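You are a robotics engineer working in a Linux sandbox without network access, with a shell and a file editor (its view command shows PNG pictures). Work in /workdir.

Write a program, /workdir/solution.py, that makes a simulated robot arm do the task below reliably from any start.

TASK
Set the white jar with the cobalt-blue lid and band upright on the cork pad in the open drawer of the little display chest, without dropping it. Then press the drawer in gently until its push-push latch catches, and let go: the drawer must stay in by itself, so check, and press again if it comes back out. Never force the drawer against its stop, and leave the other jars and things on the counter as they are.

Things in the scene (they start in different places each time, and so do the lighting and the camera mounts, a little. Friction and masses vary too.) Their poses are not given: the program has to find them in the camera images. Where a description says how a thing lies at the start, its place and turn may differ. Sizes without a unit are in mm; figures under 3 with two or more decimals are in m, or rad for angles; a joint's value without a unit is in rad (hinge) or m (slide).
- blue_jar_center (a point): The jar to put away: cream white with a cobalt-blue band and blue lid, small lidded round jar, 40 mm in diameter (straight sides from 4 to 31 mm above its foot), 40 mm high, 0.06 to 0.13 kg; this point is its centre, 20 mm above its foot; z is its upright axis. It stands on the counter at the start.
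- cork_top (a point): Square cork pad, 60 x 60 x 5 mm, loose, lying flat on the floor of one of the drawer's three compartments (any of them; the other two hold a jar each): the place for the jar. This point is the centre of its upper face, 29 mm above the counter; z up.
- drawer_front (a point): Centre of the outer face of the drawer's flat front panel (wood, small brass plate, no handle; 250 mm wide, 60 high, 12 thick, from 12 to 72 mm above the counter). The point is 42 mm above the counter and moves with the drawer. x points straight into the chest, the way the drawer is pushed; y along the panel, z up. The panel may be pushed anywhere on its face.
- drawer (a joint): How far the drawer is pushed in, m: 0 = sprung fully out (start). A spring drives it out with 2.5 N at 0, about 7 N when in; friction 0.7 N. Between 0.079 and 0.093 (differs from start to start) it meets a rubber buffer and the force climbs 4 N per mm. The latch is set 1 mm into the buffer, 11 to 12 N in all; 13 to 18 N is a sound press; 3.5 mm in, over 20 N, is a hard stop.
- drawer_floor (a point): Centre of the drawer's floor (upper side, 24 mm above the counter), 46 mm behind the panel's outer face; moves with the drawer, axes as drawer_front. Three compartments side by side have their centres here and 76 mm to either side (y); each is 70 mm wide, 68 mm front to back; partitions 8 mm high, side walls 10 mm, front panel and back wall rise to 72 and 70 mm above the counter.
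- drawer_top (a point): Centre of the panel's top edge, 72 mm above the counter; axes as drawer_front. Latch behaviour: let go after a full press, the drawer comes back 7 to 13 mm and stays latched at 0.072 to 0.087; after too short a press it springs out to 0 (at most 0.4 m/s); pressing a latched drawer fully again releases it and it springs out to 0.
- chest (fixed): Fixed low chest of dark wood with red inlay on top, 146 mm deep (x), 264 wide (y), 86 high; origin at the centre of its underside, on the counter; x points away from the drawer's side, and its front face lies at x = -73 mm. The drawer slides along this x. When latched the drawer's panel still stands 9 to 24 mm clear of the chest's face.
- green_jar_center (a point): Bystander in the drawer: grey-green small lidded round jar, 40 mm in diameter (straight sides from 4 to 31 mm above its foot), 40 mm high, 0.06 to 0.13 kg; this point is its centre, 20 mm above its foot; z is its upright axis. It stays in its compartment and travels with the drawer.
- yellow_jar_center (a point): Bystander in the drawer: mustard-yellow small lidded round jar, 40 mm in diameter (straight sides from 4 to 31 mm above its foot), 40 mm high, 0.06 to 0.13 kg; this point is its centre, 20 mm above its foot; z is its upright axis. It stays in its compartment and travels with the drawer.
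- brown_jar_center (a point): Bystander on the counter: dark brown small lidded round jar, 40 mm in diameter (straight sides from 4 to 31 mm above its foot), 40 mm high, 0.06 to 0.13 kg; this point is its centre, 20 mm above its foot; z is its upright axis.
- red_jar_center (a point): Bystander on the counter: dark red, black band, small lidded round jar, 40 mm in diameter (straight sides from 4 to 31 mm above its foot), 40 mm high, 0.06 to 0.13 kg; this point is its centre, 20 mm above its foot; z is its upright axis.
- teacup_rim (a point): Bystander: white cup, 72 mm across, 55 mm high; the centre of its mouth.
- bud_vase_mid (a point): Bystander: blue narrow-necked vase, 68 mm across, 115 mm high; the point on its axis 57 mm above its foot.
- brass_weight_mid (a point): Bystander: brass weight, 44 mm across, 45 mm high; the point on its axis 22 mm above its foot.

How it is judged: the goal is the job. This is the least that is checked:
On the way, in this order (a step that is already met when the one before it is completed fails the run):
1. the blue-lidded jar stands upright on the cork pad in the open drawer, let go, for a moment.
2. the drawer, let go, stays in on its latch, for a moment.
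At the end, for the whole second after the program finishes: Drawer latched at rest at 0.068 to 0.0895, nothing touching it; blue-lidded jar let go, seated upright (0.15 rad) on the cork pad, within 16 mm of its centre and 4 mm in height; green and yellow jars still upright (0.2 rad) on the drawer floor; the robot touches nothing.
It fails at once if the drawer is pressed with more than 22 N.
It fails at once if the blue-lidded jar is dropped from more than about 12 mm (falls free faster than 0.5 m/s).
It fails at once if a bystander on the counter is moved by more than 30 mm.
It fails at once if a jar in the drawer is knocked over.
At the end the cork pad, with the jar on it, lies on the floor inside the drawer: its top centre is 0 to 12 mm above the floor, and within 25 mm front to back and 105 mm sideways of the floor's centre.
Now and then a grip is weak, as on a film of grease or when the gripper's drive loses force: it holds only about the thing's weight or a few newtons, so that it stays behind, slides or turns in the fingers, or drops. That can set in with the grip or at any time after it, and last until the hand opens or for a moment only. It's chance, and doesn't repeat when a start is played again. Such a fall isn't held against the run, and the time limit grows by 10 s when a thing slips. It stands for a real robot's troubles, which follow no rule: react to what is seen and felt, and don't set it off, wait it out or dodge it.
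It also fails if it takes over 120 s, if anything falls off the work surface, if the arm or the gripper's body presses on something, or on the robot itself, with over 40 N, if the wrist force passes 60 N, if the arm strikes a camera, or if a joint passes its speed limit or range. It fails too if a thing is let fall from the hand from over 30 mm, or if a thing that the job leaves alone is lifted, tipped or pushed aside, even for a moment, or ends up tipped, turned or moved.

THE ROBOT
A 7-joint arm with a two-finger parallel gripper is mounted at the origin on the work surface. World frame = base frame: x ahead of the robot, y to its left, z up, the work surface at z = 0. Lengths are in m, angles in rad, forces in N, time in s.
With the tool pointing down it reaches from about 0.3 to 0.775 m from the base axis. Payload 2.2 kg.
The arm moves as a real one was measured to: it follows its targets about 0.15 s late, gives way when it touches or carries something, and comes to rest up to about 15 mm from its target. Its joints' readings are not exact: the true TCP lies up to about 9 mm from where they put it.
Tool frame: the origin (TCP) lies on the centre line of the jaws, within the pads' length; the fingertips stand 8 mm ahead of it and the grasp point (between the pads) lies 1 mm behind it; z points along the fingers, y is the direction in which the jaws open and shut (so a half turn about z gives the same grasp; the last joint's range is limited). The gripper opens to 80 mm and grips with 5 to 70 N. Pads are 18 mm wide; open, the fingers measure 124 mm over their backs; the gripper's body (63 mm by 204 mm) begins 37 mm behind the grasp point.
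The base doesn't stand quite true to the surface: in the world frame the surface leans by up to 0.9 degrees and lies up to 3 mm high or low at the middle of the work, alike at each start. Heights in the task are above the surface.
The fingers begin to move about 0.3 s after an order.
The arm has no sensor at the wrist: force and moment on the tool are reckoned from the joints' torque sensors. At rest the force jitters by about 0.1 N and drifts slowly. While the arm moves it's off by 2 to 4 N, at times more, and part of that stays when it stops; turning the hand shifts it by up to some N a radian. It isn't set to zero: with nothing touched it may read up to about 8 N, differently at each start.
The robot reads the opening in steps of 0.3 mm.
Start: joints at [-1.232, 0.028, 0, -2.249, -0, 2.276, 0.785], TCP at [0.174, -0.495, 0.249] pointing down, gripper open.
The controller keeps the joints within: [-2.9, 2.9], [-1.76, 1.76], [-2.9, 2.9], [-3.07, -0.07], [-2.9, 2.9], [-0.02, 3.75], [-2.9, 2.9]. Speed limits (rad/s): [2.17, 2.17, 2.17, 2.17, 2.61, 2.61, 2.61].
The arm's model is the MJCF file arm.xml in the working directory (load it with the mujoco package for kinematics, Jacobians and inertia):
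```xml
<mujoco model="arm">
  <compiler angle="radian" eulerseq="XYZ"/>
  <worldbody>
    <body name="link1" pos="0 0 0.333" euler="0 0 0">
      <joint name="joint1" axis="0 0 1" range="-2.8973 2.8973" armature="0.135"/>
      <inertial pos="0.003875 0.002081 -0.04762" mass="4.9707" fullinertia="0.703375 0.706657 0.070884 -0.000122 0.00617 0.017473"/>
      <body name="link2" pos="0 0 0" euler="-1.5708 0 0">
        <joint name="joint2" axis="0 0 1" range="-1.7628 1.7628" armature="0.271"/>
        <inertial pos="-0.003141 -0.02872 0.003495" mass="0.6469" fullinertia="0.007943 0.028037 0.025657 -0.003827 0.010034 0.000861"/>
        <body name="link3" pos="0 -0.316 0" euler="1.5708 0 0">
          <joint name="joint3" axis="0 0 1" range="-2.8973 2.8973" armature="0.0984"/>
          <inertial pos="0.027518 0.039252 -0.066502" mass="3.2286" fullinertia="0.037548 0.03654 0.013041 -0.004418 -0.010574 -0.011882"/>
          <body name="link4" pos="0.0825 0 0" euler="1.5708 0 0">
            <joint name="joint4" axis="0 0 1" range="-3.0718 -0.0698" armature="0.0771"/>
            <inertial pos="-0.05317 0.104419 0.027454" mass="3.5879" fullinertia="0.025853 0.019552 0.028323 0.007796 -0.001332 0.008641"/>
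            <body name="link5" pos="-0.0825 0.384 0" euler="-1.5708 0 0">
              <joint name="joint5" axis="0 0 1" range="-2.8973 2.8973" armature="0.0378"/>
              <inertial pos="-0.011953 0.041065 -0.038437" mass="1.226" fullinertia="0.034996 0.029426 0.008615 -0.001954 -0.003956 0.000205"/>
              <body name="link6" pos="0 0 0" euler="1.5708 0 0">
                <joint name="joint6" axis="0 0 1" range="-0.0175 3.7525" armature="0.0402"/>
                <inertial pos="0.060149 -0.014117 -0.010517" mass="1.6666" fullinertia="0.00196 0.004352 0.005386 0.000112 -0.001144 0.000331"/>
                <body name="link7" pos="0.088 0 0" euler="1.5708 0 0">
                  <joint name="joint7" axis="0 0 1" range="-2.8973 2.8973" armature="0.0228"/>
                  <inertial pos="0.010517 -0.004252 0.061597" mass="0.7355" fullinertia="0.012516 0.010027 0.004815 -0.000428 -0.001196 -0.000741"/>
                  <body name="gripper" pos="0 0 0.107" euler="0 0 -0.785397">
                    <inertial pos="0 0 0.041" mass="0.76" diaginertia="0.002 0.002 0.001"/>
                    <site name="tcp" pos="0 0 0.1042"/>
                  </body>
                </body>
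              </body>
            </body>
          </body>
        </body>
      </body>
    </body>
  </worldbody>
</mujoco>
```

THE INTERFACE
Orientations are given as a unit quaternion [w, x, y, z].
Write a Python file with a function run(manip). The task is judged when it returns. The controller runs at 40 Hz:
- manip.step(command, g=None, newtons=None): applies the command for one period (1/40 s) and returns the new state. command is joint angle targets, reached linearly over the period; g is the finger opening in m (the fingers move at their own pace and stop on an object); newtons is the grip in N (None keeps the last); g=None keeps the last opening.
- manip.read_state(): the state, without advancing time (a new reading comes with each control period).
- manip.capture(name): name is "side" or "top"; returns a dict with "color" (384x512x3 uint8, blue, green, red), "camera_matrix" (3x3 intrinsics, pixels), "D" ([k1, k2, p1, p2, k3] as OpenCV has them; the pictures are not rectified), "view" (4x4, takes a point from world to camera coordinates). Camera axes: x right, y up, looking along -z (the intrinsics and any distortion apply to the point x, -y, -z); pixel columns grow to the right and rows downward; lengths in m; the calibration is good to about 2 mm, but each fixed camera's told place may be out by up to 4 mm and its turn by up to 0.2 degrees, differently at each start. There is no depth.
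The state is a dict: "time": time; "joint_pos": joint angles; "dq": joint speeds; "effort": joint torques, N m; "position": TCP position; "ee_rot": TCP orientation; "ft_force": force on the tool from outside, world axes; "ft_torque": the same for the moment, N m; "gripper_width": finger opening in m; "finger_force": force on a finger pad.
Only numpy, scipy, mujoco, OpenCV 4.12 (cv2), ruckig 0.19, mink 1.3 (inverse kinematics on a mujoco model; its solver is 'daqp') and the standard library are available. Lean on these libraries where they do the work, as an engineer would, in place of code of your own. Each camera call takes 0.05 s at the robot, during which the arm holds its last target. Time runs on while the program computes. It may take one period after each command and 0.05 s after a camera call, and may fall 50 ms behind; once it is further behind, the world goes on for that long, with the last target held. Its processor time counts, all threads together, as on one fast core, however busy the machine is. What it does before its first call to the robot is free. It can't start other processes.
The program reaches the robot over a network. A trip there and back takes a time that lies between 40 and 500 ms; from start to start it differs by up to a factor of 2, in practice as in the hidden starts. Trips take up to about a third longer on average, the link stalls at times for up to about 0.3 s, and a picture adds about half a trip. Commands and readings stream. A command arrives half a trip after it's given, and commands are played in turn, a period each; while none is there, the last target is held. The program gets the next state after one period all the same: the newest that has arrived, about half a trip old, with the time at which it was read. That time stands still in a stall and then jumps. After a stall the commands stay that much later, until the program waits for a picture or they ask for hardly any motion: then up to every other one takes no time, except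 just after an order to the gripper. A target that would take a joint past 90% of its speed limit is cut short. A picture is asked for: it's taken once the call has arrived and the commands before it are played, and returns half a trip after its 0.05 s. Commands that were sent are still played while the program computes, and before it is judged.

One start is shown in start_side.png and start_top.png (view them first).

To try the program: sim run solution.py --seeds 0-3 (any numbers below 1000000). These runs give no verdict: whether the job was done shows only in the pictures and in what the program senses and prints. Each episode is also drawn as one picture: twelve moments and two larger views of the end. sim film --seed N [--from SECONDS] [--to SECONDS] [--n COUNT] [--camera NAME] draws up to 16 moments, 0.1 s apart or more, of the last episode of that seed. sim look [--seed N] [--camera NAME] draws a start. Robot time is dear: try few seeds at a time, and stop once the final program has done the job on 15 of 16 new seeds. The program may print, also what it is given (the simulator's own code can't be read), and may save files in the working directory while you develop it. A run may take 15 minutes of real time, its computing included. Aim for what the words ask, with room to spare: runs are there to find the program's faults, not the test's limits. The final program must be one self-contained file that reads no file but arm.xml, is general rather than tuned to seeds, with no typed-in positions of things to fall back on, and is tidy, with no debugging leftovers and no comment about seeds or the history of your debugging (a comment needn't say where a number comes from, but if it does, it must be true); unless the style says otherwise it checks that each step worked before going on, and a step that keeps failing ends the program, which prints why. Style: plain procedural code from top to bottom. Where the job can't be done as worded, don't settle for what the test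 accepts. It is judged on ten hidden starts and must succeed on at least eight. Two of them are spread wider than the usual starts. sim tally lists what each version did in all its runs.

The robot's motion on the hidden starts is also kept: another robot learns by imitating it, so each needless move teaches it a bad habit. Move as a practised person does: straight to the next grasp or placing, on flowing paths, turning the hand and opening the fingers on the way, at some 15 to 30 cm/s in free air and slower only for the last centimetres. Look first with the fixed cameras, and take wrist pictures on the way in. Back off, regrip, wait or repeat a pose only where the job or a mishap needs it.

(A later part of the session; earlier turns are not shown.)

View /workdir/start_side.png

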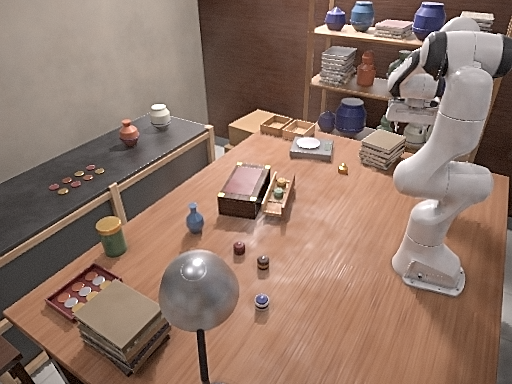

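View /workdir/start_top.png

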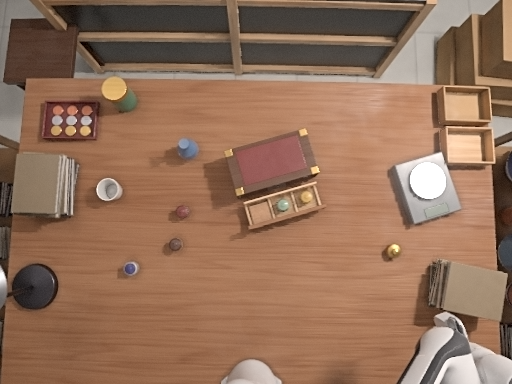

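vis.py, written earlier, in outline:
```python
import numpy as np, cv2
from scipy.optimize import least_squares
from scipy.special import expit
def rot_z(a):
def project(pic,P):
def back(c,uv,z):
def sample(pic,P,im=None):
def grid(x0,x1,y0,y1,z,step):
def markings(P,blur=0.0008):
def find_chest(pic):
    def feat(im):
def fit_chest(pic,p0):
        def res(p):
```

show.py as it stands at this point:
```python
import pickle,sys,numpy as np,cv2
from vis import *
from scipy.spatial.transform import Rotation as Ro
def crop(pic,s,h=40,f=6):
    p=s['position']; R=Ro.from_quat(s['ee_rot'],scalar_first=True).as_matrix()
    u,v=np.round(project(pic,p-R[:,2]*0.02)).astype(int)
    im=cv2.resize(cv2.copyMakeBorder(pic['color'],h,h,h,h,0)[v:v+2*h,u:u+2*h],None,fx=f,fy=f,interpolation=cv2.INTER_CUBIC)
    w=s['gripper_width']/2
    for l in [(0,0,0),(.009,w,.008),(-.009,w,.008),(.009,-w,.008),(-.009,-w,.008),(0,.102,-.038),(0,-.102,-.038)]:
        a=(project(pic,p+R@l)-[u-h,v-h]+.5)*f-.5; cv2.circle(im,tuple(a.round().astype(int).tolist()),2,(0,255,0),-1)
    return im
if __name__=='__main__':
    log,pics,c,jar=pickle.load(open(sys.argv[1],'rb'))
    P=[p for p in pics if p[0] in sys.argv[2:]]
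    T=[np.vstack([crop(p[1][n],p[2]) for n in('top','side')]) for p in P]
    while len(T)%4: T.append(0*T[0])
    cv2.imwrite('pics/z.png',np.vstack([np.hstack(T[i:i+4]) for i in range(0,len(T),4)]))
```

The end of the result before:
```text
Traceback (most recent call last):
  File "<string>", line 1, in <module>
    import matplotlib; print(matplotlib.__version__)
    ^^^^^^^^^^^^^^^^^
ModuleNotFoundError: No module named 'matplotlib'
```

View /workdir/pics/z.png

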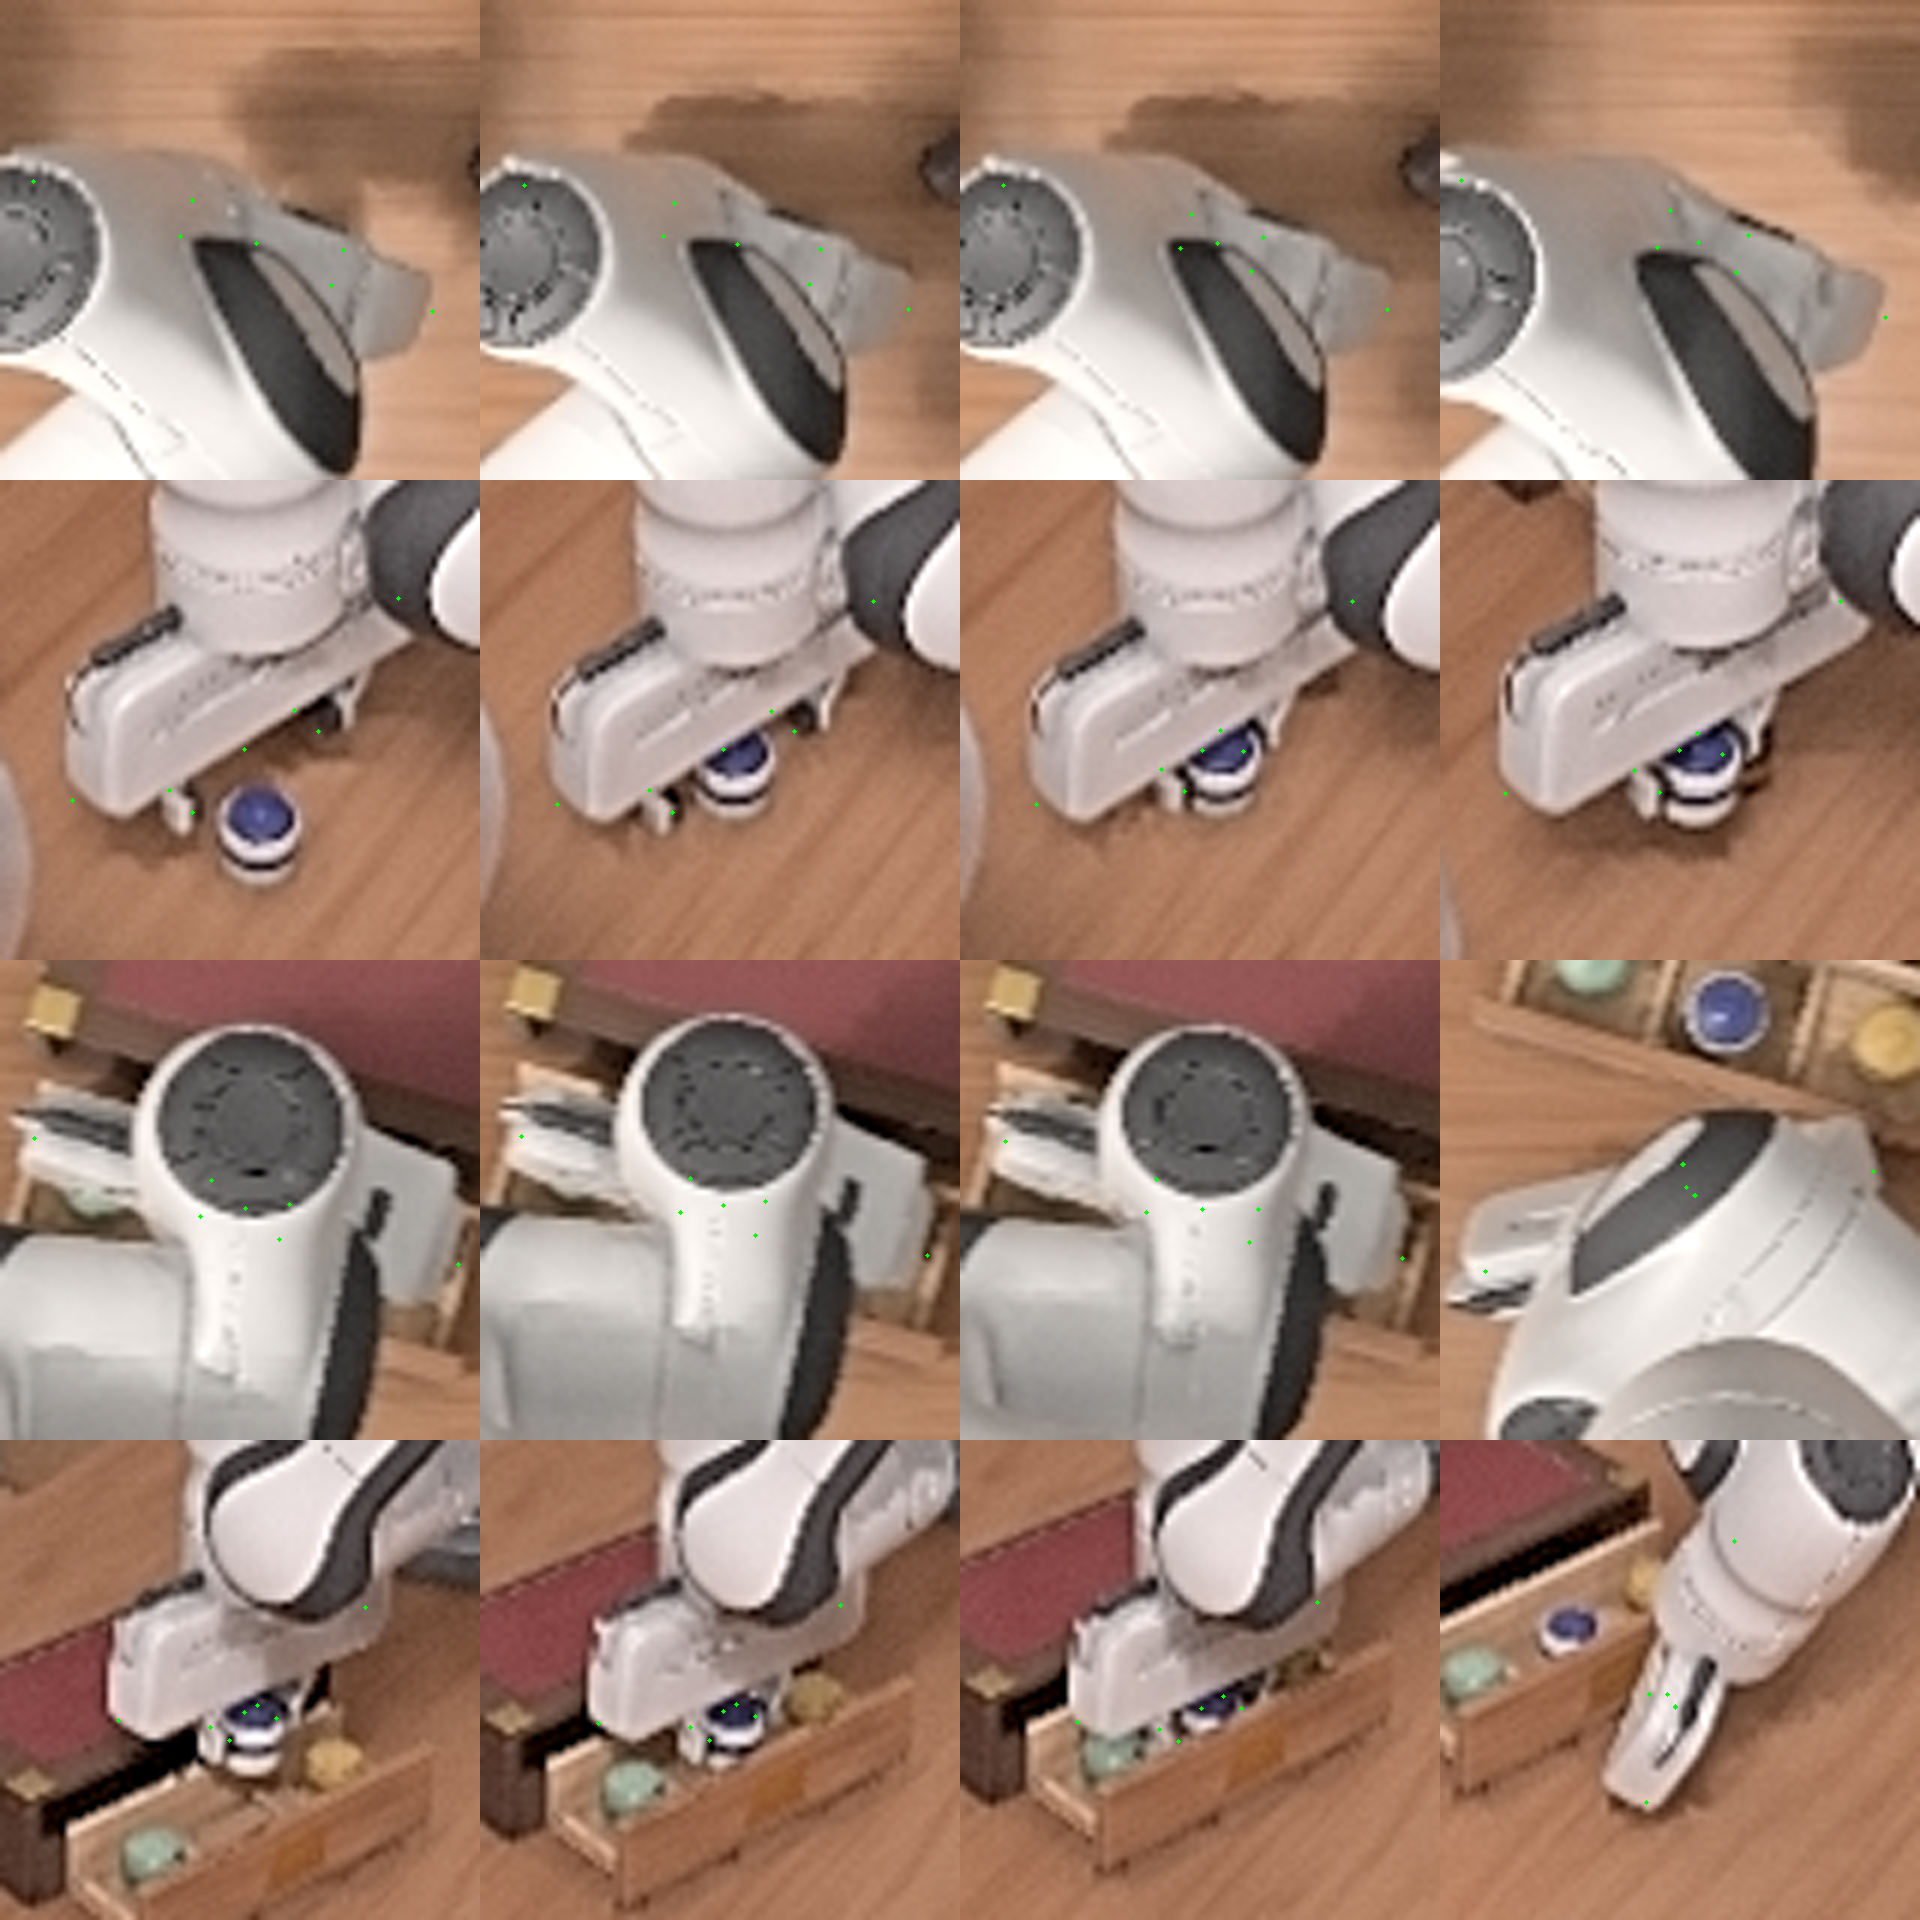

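```bash
cd /workdir; cat > plot.py <<'E'
import numpy as np,cv2,pickle
exec(open('exp1.py').read().split('def run')[0])
COLS=[(0,0,255),(0,160,0),(255,0,0),(0,160,200),(200,0,200),(200,200,0),(0,0,0)]
def panel(t,Y,name,W=1800,H=260,marks=()):
    Y=np.asarray(Y,float).reshape(len(t),-1); im=np.full((H,W,3),255,'u1'); lo,hi=np.nanmin(Y),np.nanmax(Y)+1e-9
    X=lambda t_:(50+(t_-t[0])/(t[-1]-t[0])*(W-60)); V=lambda y:(H-15-(y-lo)/(hi-lo)*(H-30))
    st=10**np.floor(np.log10((hi-lo)/3)); st*=(5 if (hi-lo)/st>20 else 2 if (hi-lo)/st>10 else 1)
    for y in np.arange(np.ceil(lo/st)*st,hi,st): cv2.line(im,(50,int(V(y))),(W,int(V(y))),(220,)*3); cv2.putText(im,'%g'%round(y,4),(0,int(V(y))),0,.4,(0,0,0))
    for x in np.arange(np.ceil(t[0]),t[-1]): cv2.line(im,(int(X(x)),0),(int(X(x)),H),(230,)*3); cv2.putText(im,'%d'%x,(int(X(x)),H-2),0,.35,(0,0,0))
    for x,s in marks: cv2.putText(im,s,(int(X(x)),24),0,.4,(90,90,90))
    for k in range(Y.shape[1]): cv2.polylines(im,[np.c_[X(t),V(Y[:,k])].astype('i4')],False,COLS[k%7],1,cv2.LINE_AA)
    cv2.putText(im,name,(60,12),0,.5,(0,0,0)); return im
if __name__=='__main__':
    log,pics,c,jar=pickle.load(open('exp_0.pkl','rb'))
    t=np.array([l[2]['time'] for l in log]); g=lambda k:np.array([l[2][k] for l in log]); qc=np.array([l[1] for l in log]); pc=np.array([fk(q)[0] for q in qc])
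    mk=[(t[i],log[i][0]) for i in range(1,len(t)) if log[i][0]!=log[i-1][0] and log[i][0]!='wait']
    Rz=rot_z(c[2])
    cv2.imwrite('pics/z.png',np.vstack([panel(t,qc,'qc',marks=mk),panel(t,np.clip((g('joint_pos')-qc)*1000,-50,50),'q err mrad'),panel(t,np.clip((g('position')-pc)@Rz*1000,-25,25),'p err'),panel(t,g('ft_force')@Rz,'F',H=400),panel(t,(g('position')-[c[0],c[1],0])@Rz*1000,'p')]))
    for p in pics: print(p[0],p[3].round(2),((p[2]['joint_pos']-p[3])*1000).round(1))
    for i in range(len(t)):
        if log[i][0]=='press' and i%8==0 or (t[i]>64.5 and t[i]<67.5 and i%2==0): print(log[i][0],round(t[i],2),((pc[i]-[c[0],c[1],0])@Rz*1000).round(1),((g('position')[i]-[c[0],c[1],0])@Rz*1000).round(1),(g('ft_force')[i]@Rz).round(1))
E
python plot.py
```

View /workdir/pics/z.png

```text
start [-1.23  0.03  0.   -2.25 -0.    2.28  0.79] [0. 0. 0. 0. 0. 0. 0.]
overjar [ 0.69  0.29 -0.   -2.47  0.    2.76  1.77] [  0.6  15.   -1.1  19.  -14.4 -28.8  23.9]
atjar [ 0.7   0.44  0.   -2.43 -0.    2.87  1.77] [ -1.8  -5.9  -1.2  -3.5 -14.2 -20.9  21.1]
closed [ 0.7   0.44  0.   -2.43 -0.    2.87  1.77] [ -1.8  -5.7  -1.1  -3.  -14.2 -20.9  21.1]
lifted [ 0.7   0.12  0.   -2.5  -0.    2.62  1.77] [ -2.9  26.    0.6  11.1 -14.2  24.2  20. ]
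overpad [-0.09  0.33 -0.   -2.22  0.    2.55  0.98] [ 16.8  -2.8 -15.1 -20.1  -8.2  37.9  16.1]
lower [-0.09  0.45  0.   -2.2  -0.    2.65  0.98] [ 16.   -4.6 -14.8  -6.7  -7.5 -12.5  14.6]
touch [-0.09  0.51  0.   -2.19 -0.    2.7   0.98] [ 15.9 -23.7 -14.7 -10.7  -7.5 -30.2  14.7]
opened [-0.09  0.51  0.   -2.19 -0.    2.7   0.98] [ 15.9  -4.  -14.7  -4.1  -7.5 -14.8  14.7]
front [-0.12  0.43 -0.02 -2.31 -2.52  3.02  3.45] [ -25.1  -58.5   34.7  -77.7  -24.1  -48.5 -573.9]
press [-0.24  0.65 -0.01 -1.99 -1.77  3.12  2.6 ] [ 14.6 -38.3  -3.  -56.  -35.3   0.9  42.1]
end [-0.17  0.42  0.02 -2.33 -2.48  3.02  3.39] [ -27.7   30.1   18.5   25.8   20.1   28.1 -521.1]
press 54.49 [-211.7    1.6   40. ] [-213.4   -0.6   40.3] [-4.1 -3.8 -6.2]
press 54.65 [-209.3    1.6   40. ] [-213.4   -0.6   40.3] [-4.1 -3.8 -6.2]
press 54.9 [-206.9    1.6   40. ] [-213.4   -0.6   40.3] [-4.1 -3.6 -6.2]
press 55.11 [-204.5    1.6   40. ] [-213.3   -0.6   40.3] [-4.2 -3.9 -6.3]
press 55.2 [-202.1    1.6   40. ] [-213.    -0.5   40.4] [-4.3 -3.7 -6.5]
press 55.43 [-199.7    1.6   40. ] [-211.1   -0.3   40.7] [-4.2 -2.7 -7. ]
press 55.69 [-197.3    1.6   40. ] [-2.083e+02  1.000e-01  4.070e+01] [-4.5 -4.3 -6.3]
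press 55.86 [-194.9    1.6   40. ] [-206.4    0.3   40.7] [-5.  -4.3 -6.7]
press 56.03 [-192.5    1.6   40. ] [-204.3    0.4   40.7] [-4.7 -4.4 -6.9]
press 56.28 [-190.1    1.6   40. ] [-201.4    0.7   40.7] [-5.  -4.8 -8.6]
press 56.5 [-187.7    1.6   40. ] [-198.7    0.9   40.7] [-4.4 -4.9 -7.4]
press 56.69 [-185.3    1.6   40. ] [-196.9    1.1   40.5] [-6.5 -4.3 -5.2]
press 56.87 [-182.9    1.6   40. ] [-196.7    1.1   40.7] [-8.2 -4.8 -5.1]
press 57.1 [-180.5    1.6   40. ] [-195.7    1.3   40.8] [-9.4 -4.5 -4.5]
press 57.28 [-178.1    1.6   40. ] [-193.7    1.4   40.8] [-9.4 -4.  -4.3]
press 57.5 [-175.7    1.6   40. ] [-191.     1.5   40.9] [-8.5 -3.  -4.5]
press 57.68 [-173.3    1.6   40. ] [-189.     1.6   40.9] [-9.6 -4.1 -4.3]
press 57.83 [-170.9    1.6   40. ] [-187.2    1.7   41. ] [-9.2 -3.2 -4.7]
press 58.07 [-168.5    1.6   40. ] [-184.5    1.9   41. ] [-9.6 -2.1 -5. ]
press 58.3 [-166.1    1.6   40. ] [-181.9    2.    41.1] [-10.5  -3.2  -4.2]
press 58.51 [-163.7    1.6   40. ] [-179.5    2.2   41.1] [-9.5 -2.2 -4. ]
press 58.6 [-161.3    1.6   40. ] [-178.4    2.3   41.2] [-9.7 -1.6 -4.6]
press 58.89 [-158.9    1.6   40. ] [-175.     2.5   41.3] [-10.6  -0.5  -5.7]
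press 59.1 [-156.5    1.6   40. ] [-172.6    2.6   41.3] [-10.1  -1.5  -5.1]
press 59.25 [-154.1    1.6   40. ] [-170.9    2.7   41.4] [-10.2  -1.1  -4.6]
press 59.49 [-151.7    1.6   40. ] [-168.2    2.9   41.5] [-9.6 -0.6 -5.2]
press 59.6 [-149.3    1.6   40. ] [-167.     3.    41.5] [-9.9 -0.6 -4.4]
press 59.87 [-146.9    1.6   40. ] [-163.8    3.2   41.6] [-9.2 -0.7 -4.6]
press 60.06 [-144.5    1.6   40. ] [-161.6    3.4   41.7] [-8.6 -0.7 -5.6]
press 60.3 [-142.1    1.6   40. ] [-158.8    3.6   41.7] [-10.2  -0.5  -4.6]
press 60.5 [-139.7    1.6   40. ] [-156.5    3.8   41.8] [-9.9 -0.5 -5.6]
press 60.7 [-137.3    1.6   40. ] [-154.5    3.9   41.9] [-10.1  -1.7  -4.2]
press 60.9 [-134.9    1.6   40. ] [-152.2    4.1   42. ] [-9.  -1.6 -3.8]
press 61.11 [-132.5    1.6   40. ] [-149.7    4.3   42.1] [-8.7 -1.7 -4. ]
press 61.31 [-130.1    1.6   40. ] [-147.4    4.5   42.1] [-8.9 -0.5 -3. ]
press 61.5 [-127.7    1.6   40. ] [-145.1    4.6   42.2] [-10.3   0.2  -3.3]
press 61.66 [-125.3    1.6   40. ] [-143.3    4.8   42.3] [-10.9   0.9  -4. ]
press 61.91 [-122.9    1.6   40. ] [-140.3    5.    42.3] [-10.7   2.3  -4.2]
press 62.08 [-120.5    1.6   40. ] [-138.4    5.1   42.3] [-9.8  2.5 -3.3]
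press 62.24 [-118.1    1.6   40. ] [-136.5    5.2   42.2] [-11.6   1.8  -3.6]
press 62.5 [-115.7    1.6   40. ] [-133.6    5.3   42.1] [-12.3   0.7  -2.3]
press 62.69 [-113.3    1.6   40. ] [-131.4    5.4   42. ] [-11.9   0.6  -2.8]
press 62.86 [-110.9    1.6   40. ] [-129.7    5.6   42. ] [-12.8   1.6  -3.6]
press 63.1 [-108.5    1.6   40. ] [-127.2    5.8   42. ] [-12.3   1.5  -1.2]
press 63.26 [-106.1    1.6   40. ] [-125.4    5.9   42. ] [-12.    2.1  -2.1]
press 63.47 [-103.7    1.6   40. ] [-123.1    6.1   42. ] [-12.2   2.7  -2. ]
press 63.69 [-101.3    1.6   40. ] [-120.5    6.2   42. ] [-11.5   0.9  -2. ]
press 63.88 [-98.9   1.6  40. ] [-118.3    6.4   42. ] [-11.5   1.6  -2.6]
press 64.08 [-96.5   1.6  40. ] [-116.     6.4   42. ] [-11.4   1.8  -2.1]
press 64.3 [-94.1   1.6  40. ] [-113.5    6.5   42. ] [-12.2   0.9  -1.1]
press 64.5 [-91.7   1.6  40. ] [-111.3    6.5   42. ] [-12.4   1.7  -0.7]
press 64.53 [-91.1   1.6  40. ] [-110.9    6.5   42.1] [-12.4   1.2  -0.2]
press 64.58 [-90.5   1.6  40. ] [-110.3    6.5   42. ] [-12.4   1.4  -0.9]
press 64.63 [-89.9   1.6  40. ] [-109.8    6.5   42.1] [-12.    1.4  -0.7]
press 64.68 [-89.3   1.6  40. ] [-109.3    6.5   42.1] [-12.5   1.4  -1. ]
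press 64.72 [-88.7   1.6  40. ] [-108.7    6.5   42.1] [-12.3   2.   -1.4]
press 64.78 [-88.1   1.6  40. ] [-108.2    6.6   42.1] [-12.2   2.2  -1.1]
press 64.85 [-87.5   1.6  40. ] [-107.3    6.6   42.1] [-12.7   2.   -1.3]
press 64.9 [-86.9   1.6  40. ] [-106.7    6.6   42.1] [-12.8   2.   -1.4]
press 64.95 [-86.3   1.6  40. ] [-106.2    6.6   42.1] [-12.7   2.4  -1.4]
press 64.97 [-85.7   1.6  40. ] [-106.     6.6   42.1] [-12.5   2.3  -1.9]
press 65.02 [-85.1   1.6  40. ] [-105.4    6.6   42.1] [-12.2   1.6  -1.9]
press 65.07 [-84.5   1.6  40. ] [-104.9    6.6   42.1] [-12.7   1.5  -1.5]
press 65.11 [-83.9   1.6  40. ] [-104.5    6.6   42.1] [-12.4   1.7  -1.6]
press 65.16 [-83.3   1.6  40. ] [-104.1    6.6   42.1] [-12.8   1.8  -1.9]
press 65.21 [-82.7   1.6  40. ] [-103.6    6.6   42.1] [-13.3   2.   -2. ]
press 65.31 [-82.1   1.6  40. ] [-102.6    6.7   42.1] [-13.6   2.4  -1.3]
press 65.36 [-81.5   1.6  40. ] [-102.3    6.7   42.1] [-14.    2.4  -0.7]
press 65.38 [-80.9   1.6  40. ] [-102.2    6.7   42.1] [-14.5   2.3  -0.6]
press 65.38 [-80.3   1.6  40. ] [-102.2    6.7   42.1] [-14.5   2.3  -0.6]
press 65.41 [-79.7   1.6  40. ] [-102.1    6.7   42.1] [-14.7   2.3  -0.8]
press 65.46 [-79.1   1.6  40. ] [-102.     6.7   42.2] [-15.    2.4  -0.7]
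press 65.51 [-78.5   1.6  40. ] [-101.8    6.7   42.2] [-15.3   2.5  -0.5]
wait 65.57 [-78.2   1.6  40. ] [-101.6    6.7   42.2] [-16.1   2.4  -0.3]
wait 65.57 [-78.2   1.6  40. ] [-101.6    6.7   42.2] [-16.1   2.4  -0.3]
wait 65.73 [-78.2   1.6  40. ] [-101.     6.8   42.2] [-17.6   1.8   0.8]
wait 65.78 [-78.2   1.6  40. ] [-100.8    6.8   42.2] [-18.    1.5   1.1]
wait 65.82 [-78.2   1.6  40. ] [-100.6    6.8   42.2] [-18.5   1.1   1.3]
wait 65.87 [-78.2   1.6  40. ] [-100.5    6.8   42.2] [-18.7   1.    1.5]
wait 65.92 [-78.2   1.6  40. ] [-100.3    6.8   42.2] [-18.9   0.8   1.4]
wait 66.01 [-78.2   1.6  40. ] [-99.9   6.8  42.3] [-19.8   1.    1.5]
wait 66.06 [-78.2   1.6  40. ] [-99.8   6.8  42.3] [-20.2   0.8   1.8]
wait 66.1 [-78.2   1.6  40. ] [-99.7   6.8  42.3] [-20.2   0.8   1.8]
wait 66.15 [-78.2   1.6  40. ] [-99.6   6.8  42.3] [-20.5   0.8   1.6]
wait 66.2 [-78.2   1.6  40. ] [-99.4   6.8  42.3] [-21.2   0.8   2. ]
wait 66.22 [-78.2   1.6  40. ] [-99.4   6.8  42.3] [-21.3   0.8   2.2]
wait 66.22 [-78.2   1.6  40. ] [-99.4   6.8  42.3] [-21.3   0.8   2.2]
wait 66.25 [-78.2   1.6  40. ] [-99.3   6.8  42.3] [-21.6   0.4   2.5]
wait 66.3 [-78.2   1.6  40. ] [-99.1   6.8  42.3] [-22.    0.4   2.8]
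wait 66.35 [-78.2   1.6  40. ] [-98.9   6.8  42.3] [-23.2   0.5   3.6]
wait 66.49 [-78.2   1.6  40. ] [-98.7   6.8  42.3] [-24.    0.5   4.1]
wait 66.53 [-78.2   1.6  40. ] [-98.7   6.8  42.3] [-24.    0.4   4.1]
wait 66.58 [-78.2   1.6  40. ] [-98.7   6.8  42.3] [-24.2   0.2   4.2]
```

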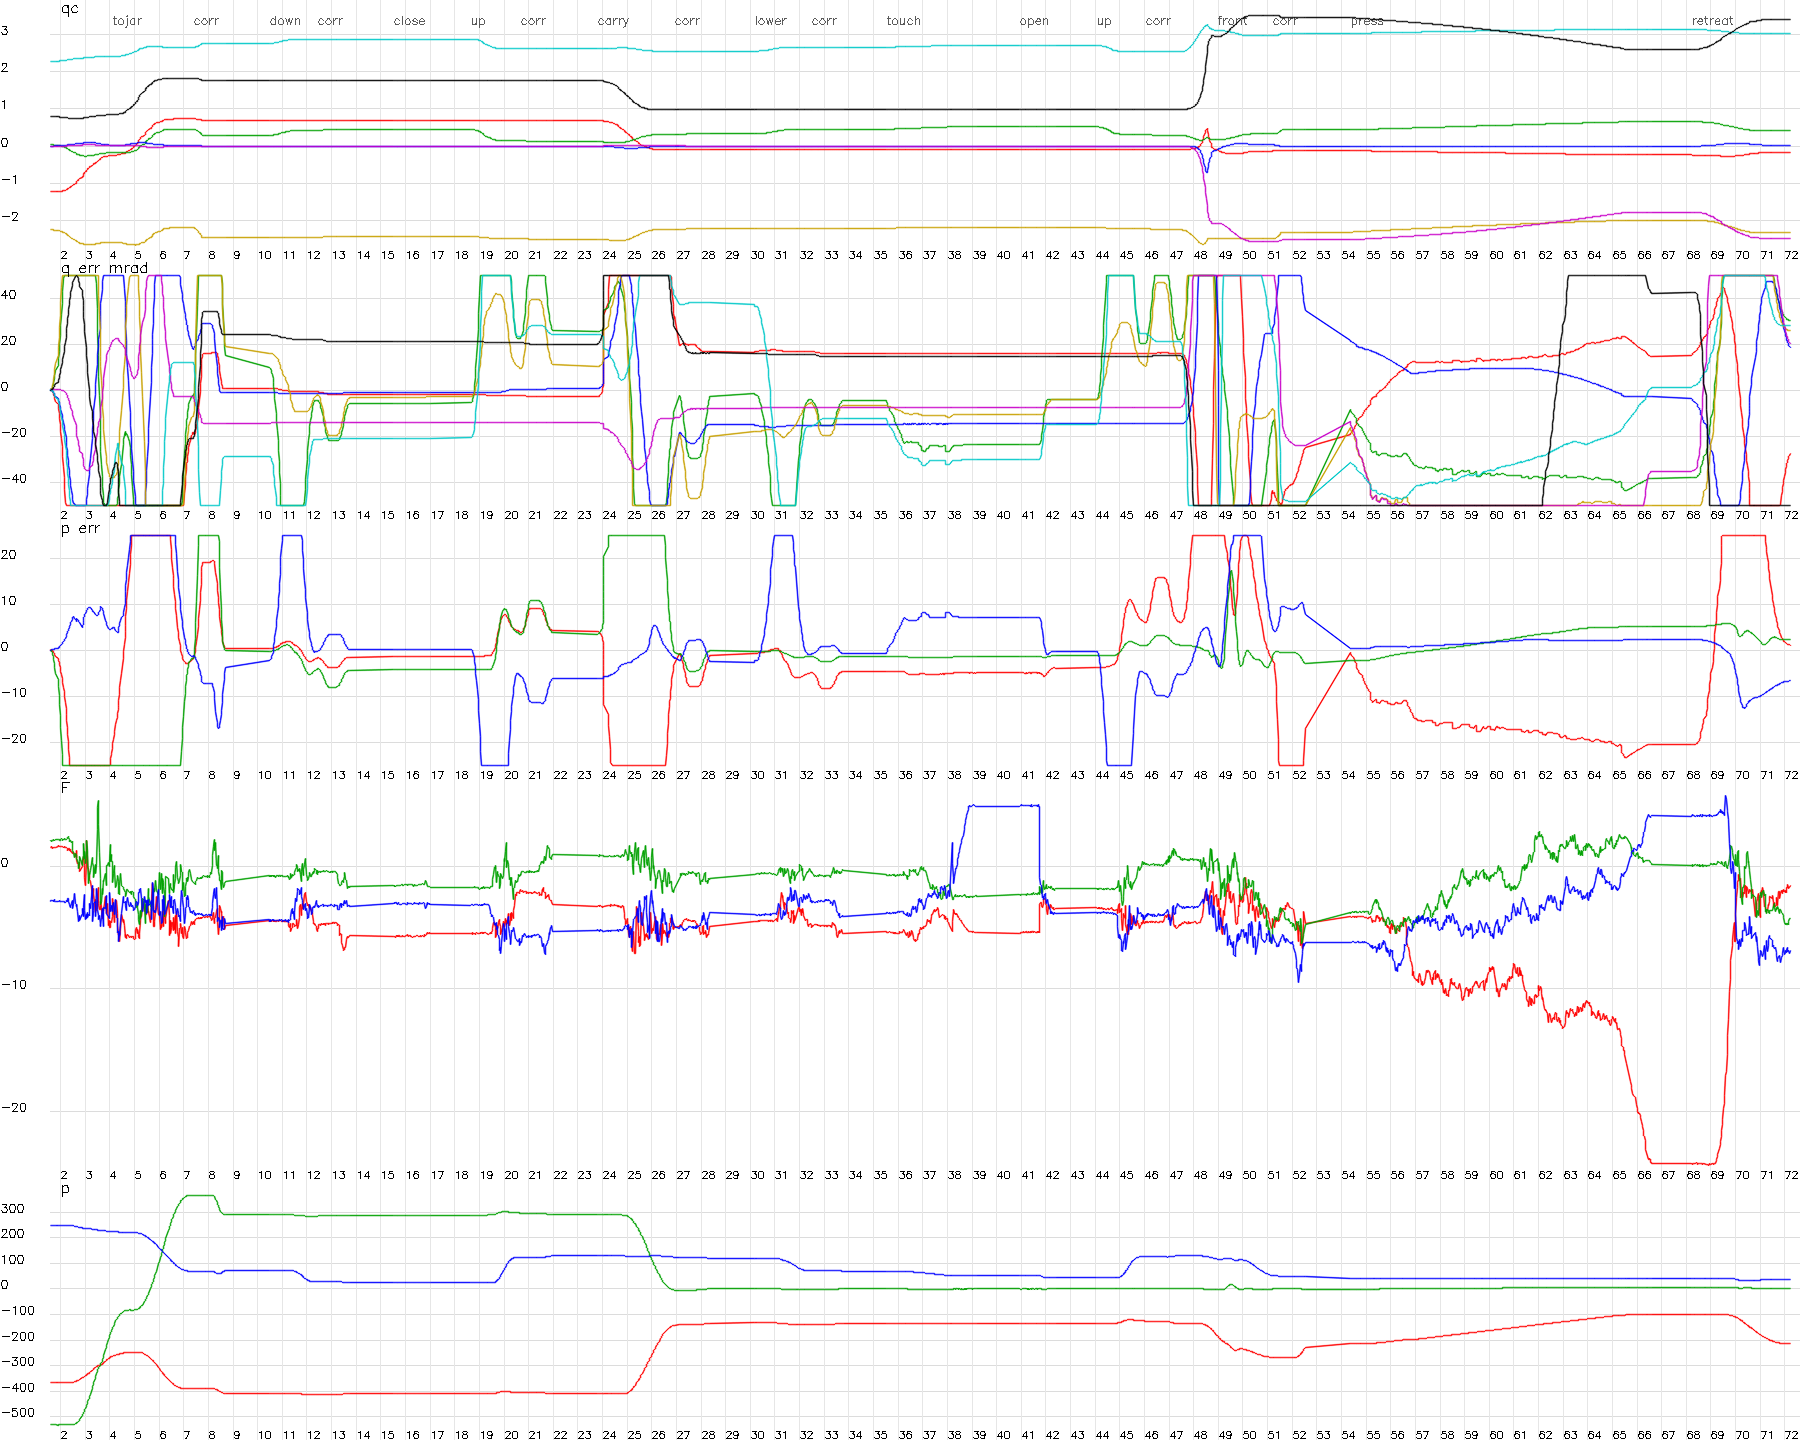

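```bash
cd /workdir; cat > cap.py <<'E'
import pickle,sys
from vis import *
from scipy.spatial.transform import Rotation as Ro
def cap_edges(pic,s,h=0.291,r0=0.035):
    R=Ro.from_quat(s['ee_rot'],scalar_first=True).as_matrix(); c=s['position']-h*R[:,2]
    gray=pic['color'].astype('f4').mean(2)
    a=np.linspace(0,2*np.pi,72,endpoint=False); U=np.c_[np.cos(a),np.sin(a),0*a]@R.T
    G=grid(-.02,.02,-.02,.02,0,.002).reshape(-1,1,3)
    sc=np.clip(sample(pic,c+G+U*(r0+.002),gray)-sample(pic,c+G+U*(r0-.003),gray),-40,60).mean(1)
    c1=c+G[sc.argmax(),0]
    rr=np.arange(r0-.006,r0+.0061,.00025)
    pr=sample(pic,c1+U[:,None]*rr[:,None],gray); g=pr[:,8:]-pr[:,:-8]; r=rr[4:-4][g.argmax(1)]; ok=g.max(1)>25
    f=least_squares(lambda p:(U[ok,:2]@p[:2]+p[2]-r[ok]),[0,0,r0],loss='cauchy',f_scale=0.0005)
    return c,c1+[*f.x[:2],0]-c,f.x[2],sc.max(),(abs(f.fun)<0.001).mean()*ok.mean()
if __name__=='__main__':
    log,pics,c,jar=pickle.load(open('exp_0.pkl','rb'))
    for p in pics[1:8]:
        for n in('top','side'):
            c,d,r,sc,q=cap_edges(p[1][n],p[2]); print(p[0],n,c.round(3),(d*1000).round(1),round(r*1000,2),round(sc),round(q,2))
E
python cap.py
cat > ident.py <<'E'
from plot import *
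from scipy.optimize import least_squares
from scipy.signal import savgol_filter
log,pics,c,jar=pickle.load(open('exp_0.pkl','rb'))
t=np.array([l[2]['time'] for l in log]); g=lambda k:np.array([l[2][k] for l in log]); qc=np.array([l[1] for l in log])
def jac(q):
    J=np.zeros((6,7)); fk(q); mujoco.mj_comPos(M,D); mujoco.mj_jacSite(M,D,J[:3],J[3:],0); return J
np.set_printoptions(suppress=True,precision=2,linewidth=150)
for p in pics[1:]:
    q=p[2]['joint_pos']; e=np.clip(p[3],-2.9,3.75)-q; J=jac(q)
    for kx in (400,750):
        K=np.diag([40,30,50,25,35,25,10.])+J.T@np.diag([kx]*3+[15]*3)@J
        print(p[0],kx,K@e)
    D.qvel[:]=0; mujoco.mj_forward(M,D); print('   eff-grav',p[2]['effort']-D.qfrc_bias, p[2]['ft_force'])
print(np.diff([0]+[p[2]['time'] for p in pics]))
E
python ident.py
```

```text
overjar top [0.373 0.311 0.363] [ 4.6 -3.7  0. ] 32.67 24 0.53
overjar side [0.373 0.311 0.363] [ 0.  11.5  0. ] 38.85 28 0.33
atjar top [0.369 0.308 0.315] [ 5.4 -2.5  0. ] 32.72 26 0.56
atjar side [0.369 0.308 0.315] [-2.  12.1  0. ] 37.2 32 0.33
closed top [0.369 0.308 0.315] [ 5.3 -2.6  0. ] 32.82 27 0.56
closed side [0.369 0.308 0.315] [-0.  11.9  0. ] 38.8 32 0.43
lifted top [0.363 0.304 0.42 ] [ 5.8 -3.7  0. ] 32.85 29 0.58
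lifted side [0.363 0.304 0.42 ] [-0.3 15.3  0. ] 39.66 24 0.35
overpad top [ 0.542 -0.049  0.41 ] [ 2.3 -0.4  0. ] 32.6 52 0.94
overpad side [ 0.542 -0.049  0.41 ] [-5.6 21.2  0. ] 37.78 18 0.24
lower top [ 0.551 -0.049  0.361] [ 1.4 -0.2  0. ] 32.49 45 0.89
lower side [ 0.551 -0.049  0.361] [-2.2 16.3  0. ] 40.44 26 0.18
touch top [ 0.551 -0.049  0.342] [ 1.1 -0.   0. ] 32.29 44 0.86
touch side [ 0.551 -0.049  0.342] [-4.2 18.   0. ] 38.48 23 0.15
overjar 400 [ 0.23 -1.53  0.35  0.33  0.39  1.21 -0.41]
overjar 750 [ 0.31 -2.16  0.44  0.71  0.39  1.31 -0.41]
   eff-grav [-2.08 -3.93 -2.12  3.29  0.49  2.33 -0.27] [-4.95  0.23 -4.62]
atjar 400 [ 0.46 -0.65  0.51  1.38  0.36  1.19 -0.37]
atjar 750 [ 0.67 -1.12  0.75  2.27  0.35  1.53 -0.37]
   eff-grav [-1.71 -3.77 -2.03  4.72  0.59  2.57 -0.21] [-5.84  0.04 -3.27]
closed 400 [ 0.45 -0.61  0.49  1.3   0.36  1.16 -0.37]
closed 750 [ 0.65 -1.06  0.73  2.14  0.35  1.48 -0.37]
   eff-grav [-1.67 -3.6  -1.98  4.61  0.59  2.54 -0.18] [-5.69 -0.06 -3.06]
lifted 400 [ 0.52 -1.4   0.4  -0.63  0.43 -0.97 -0.35]
lifted 750 [ 0.75 -2.07  0.64 -0.81  0.44 -1.17 -0.35]
   eff-grav [-1.28 -5.04 -1.48  2.14  0.42  0.14 -0.26] [-2.69  1.81 -5.32]
overpad 400 [-0.59 -0.24  0.87  0.79  0.28 -1.06 -0.26]
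overpad 750 [-0.61 -0.8   0.85  1.32  0.27 -0.89 -0.26]
   eff-grav [-1.3  -4.21  0.22  5.51  0.51  0.86 -0.09] [-4.92  0.5  -3.79]
lower 400 [-0.45 -0.77  1.    1.49  0.27  0.97 -0.23]
lower 750 [-0.35 -1.37  1.1   2.46  0.27  1.36 -0.23]
   eff-grav [-1.71 -4.29 -0.22  5.74  0.52  2.59 -0.03] [-5.32  1.28 -4.05]
touch 400 [-0.44  1.4   1.02  0.71  0.26  1.22 -0.23]
touch 750 [-0.34  2.23  1.14  0.87  0.27  1.41 -0.23]
   eff-grav [-0.39  0.57  1.37  2.53  0.46  1.97 -0.15] [-5.84 -0.77  4.91]
opened 400 [-0.44 -0.64  1.    1.22  0.27  0.95 -0.22]
opened 750 [-0.34 -1.11  1.12  2.    0.27  1.26 -0.22]
   eff-grav [-0.59 -3.94  1.11  4.61  0.58  2.18 -0.15] [-3.83 -0.75 -3.84]
front 400 [-6.89  0.72 -7.41  5.53  9.9   0.33 14.74]
front 750 [-7.02  0.14 -7.54  8.24 10.04 -0.77 14.74]
   eff-grav [ 2.27 -4.85  1.28  5.55  1.63  0.05  0.91] [-5.83 -3.21 -6.22]
press 400 [-2.74 -0.95 -2.09  5.46  1.81 -1.39 -0.35]
press 750 [-4.54 -2.57 -3.96  8.79  2.26 -2.46 -0.35]
   eff-grav [-4.03 -5.31 -2.65 10.78  2.9  -1.23 -0.23] [-23.22   7.12   4.19]
end 400 [-5.92 -2.61 -6.    0.59  6.54 -1.23 12.52]
end 750 [-6.27 -3.54 -6.35  0.91  6.51 -1.25 12.52]
   eff-grav [ 2.35 -6.41  1.62  2.51 -0.   -0.5   0.4 ] [-2.68 -3.6  -6.89]
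[ 0.    8.68  5.04  3.28  4.95  6.4   5.42  5.42  3.19 10.15 14.06  5.61]
```

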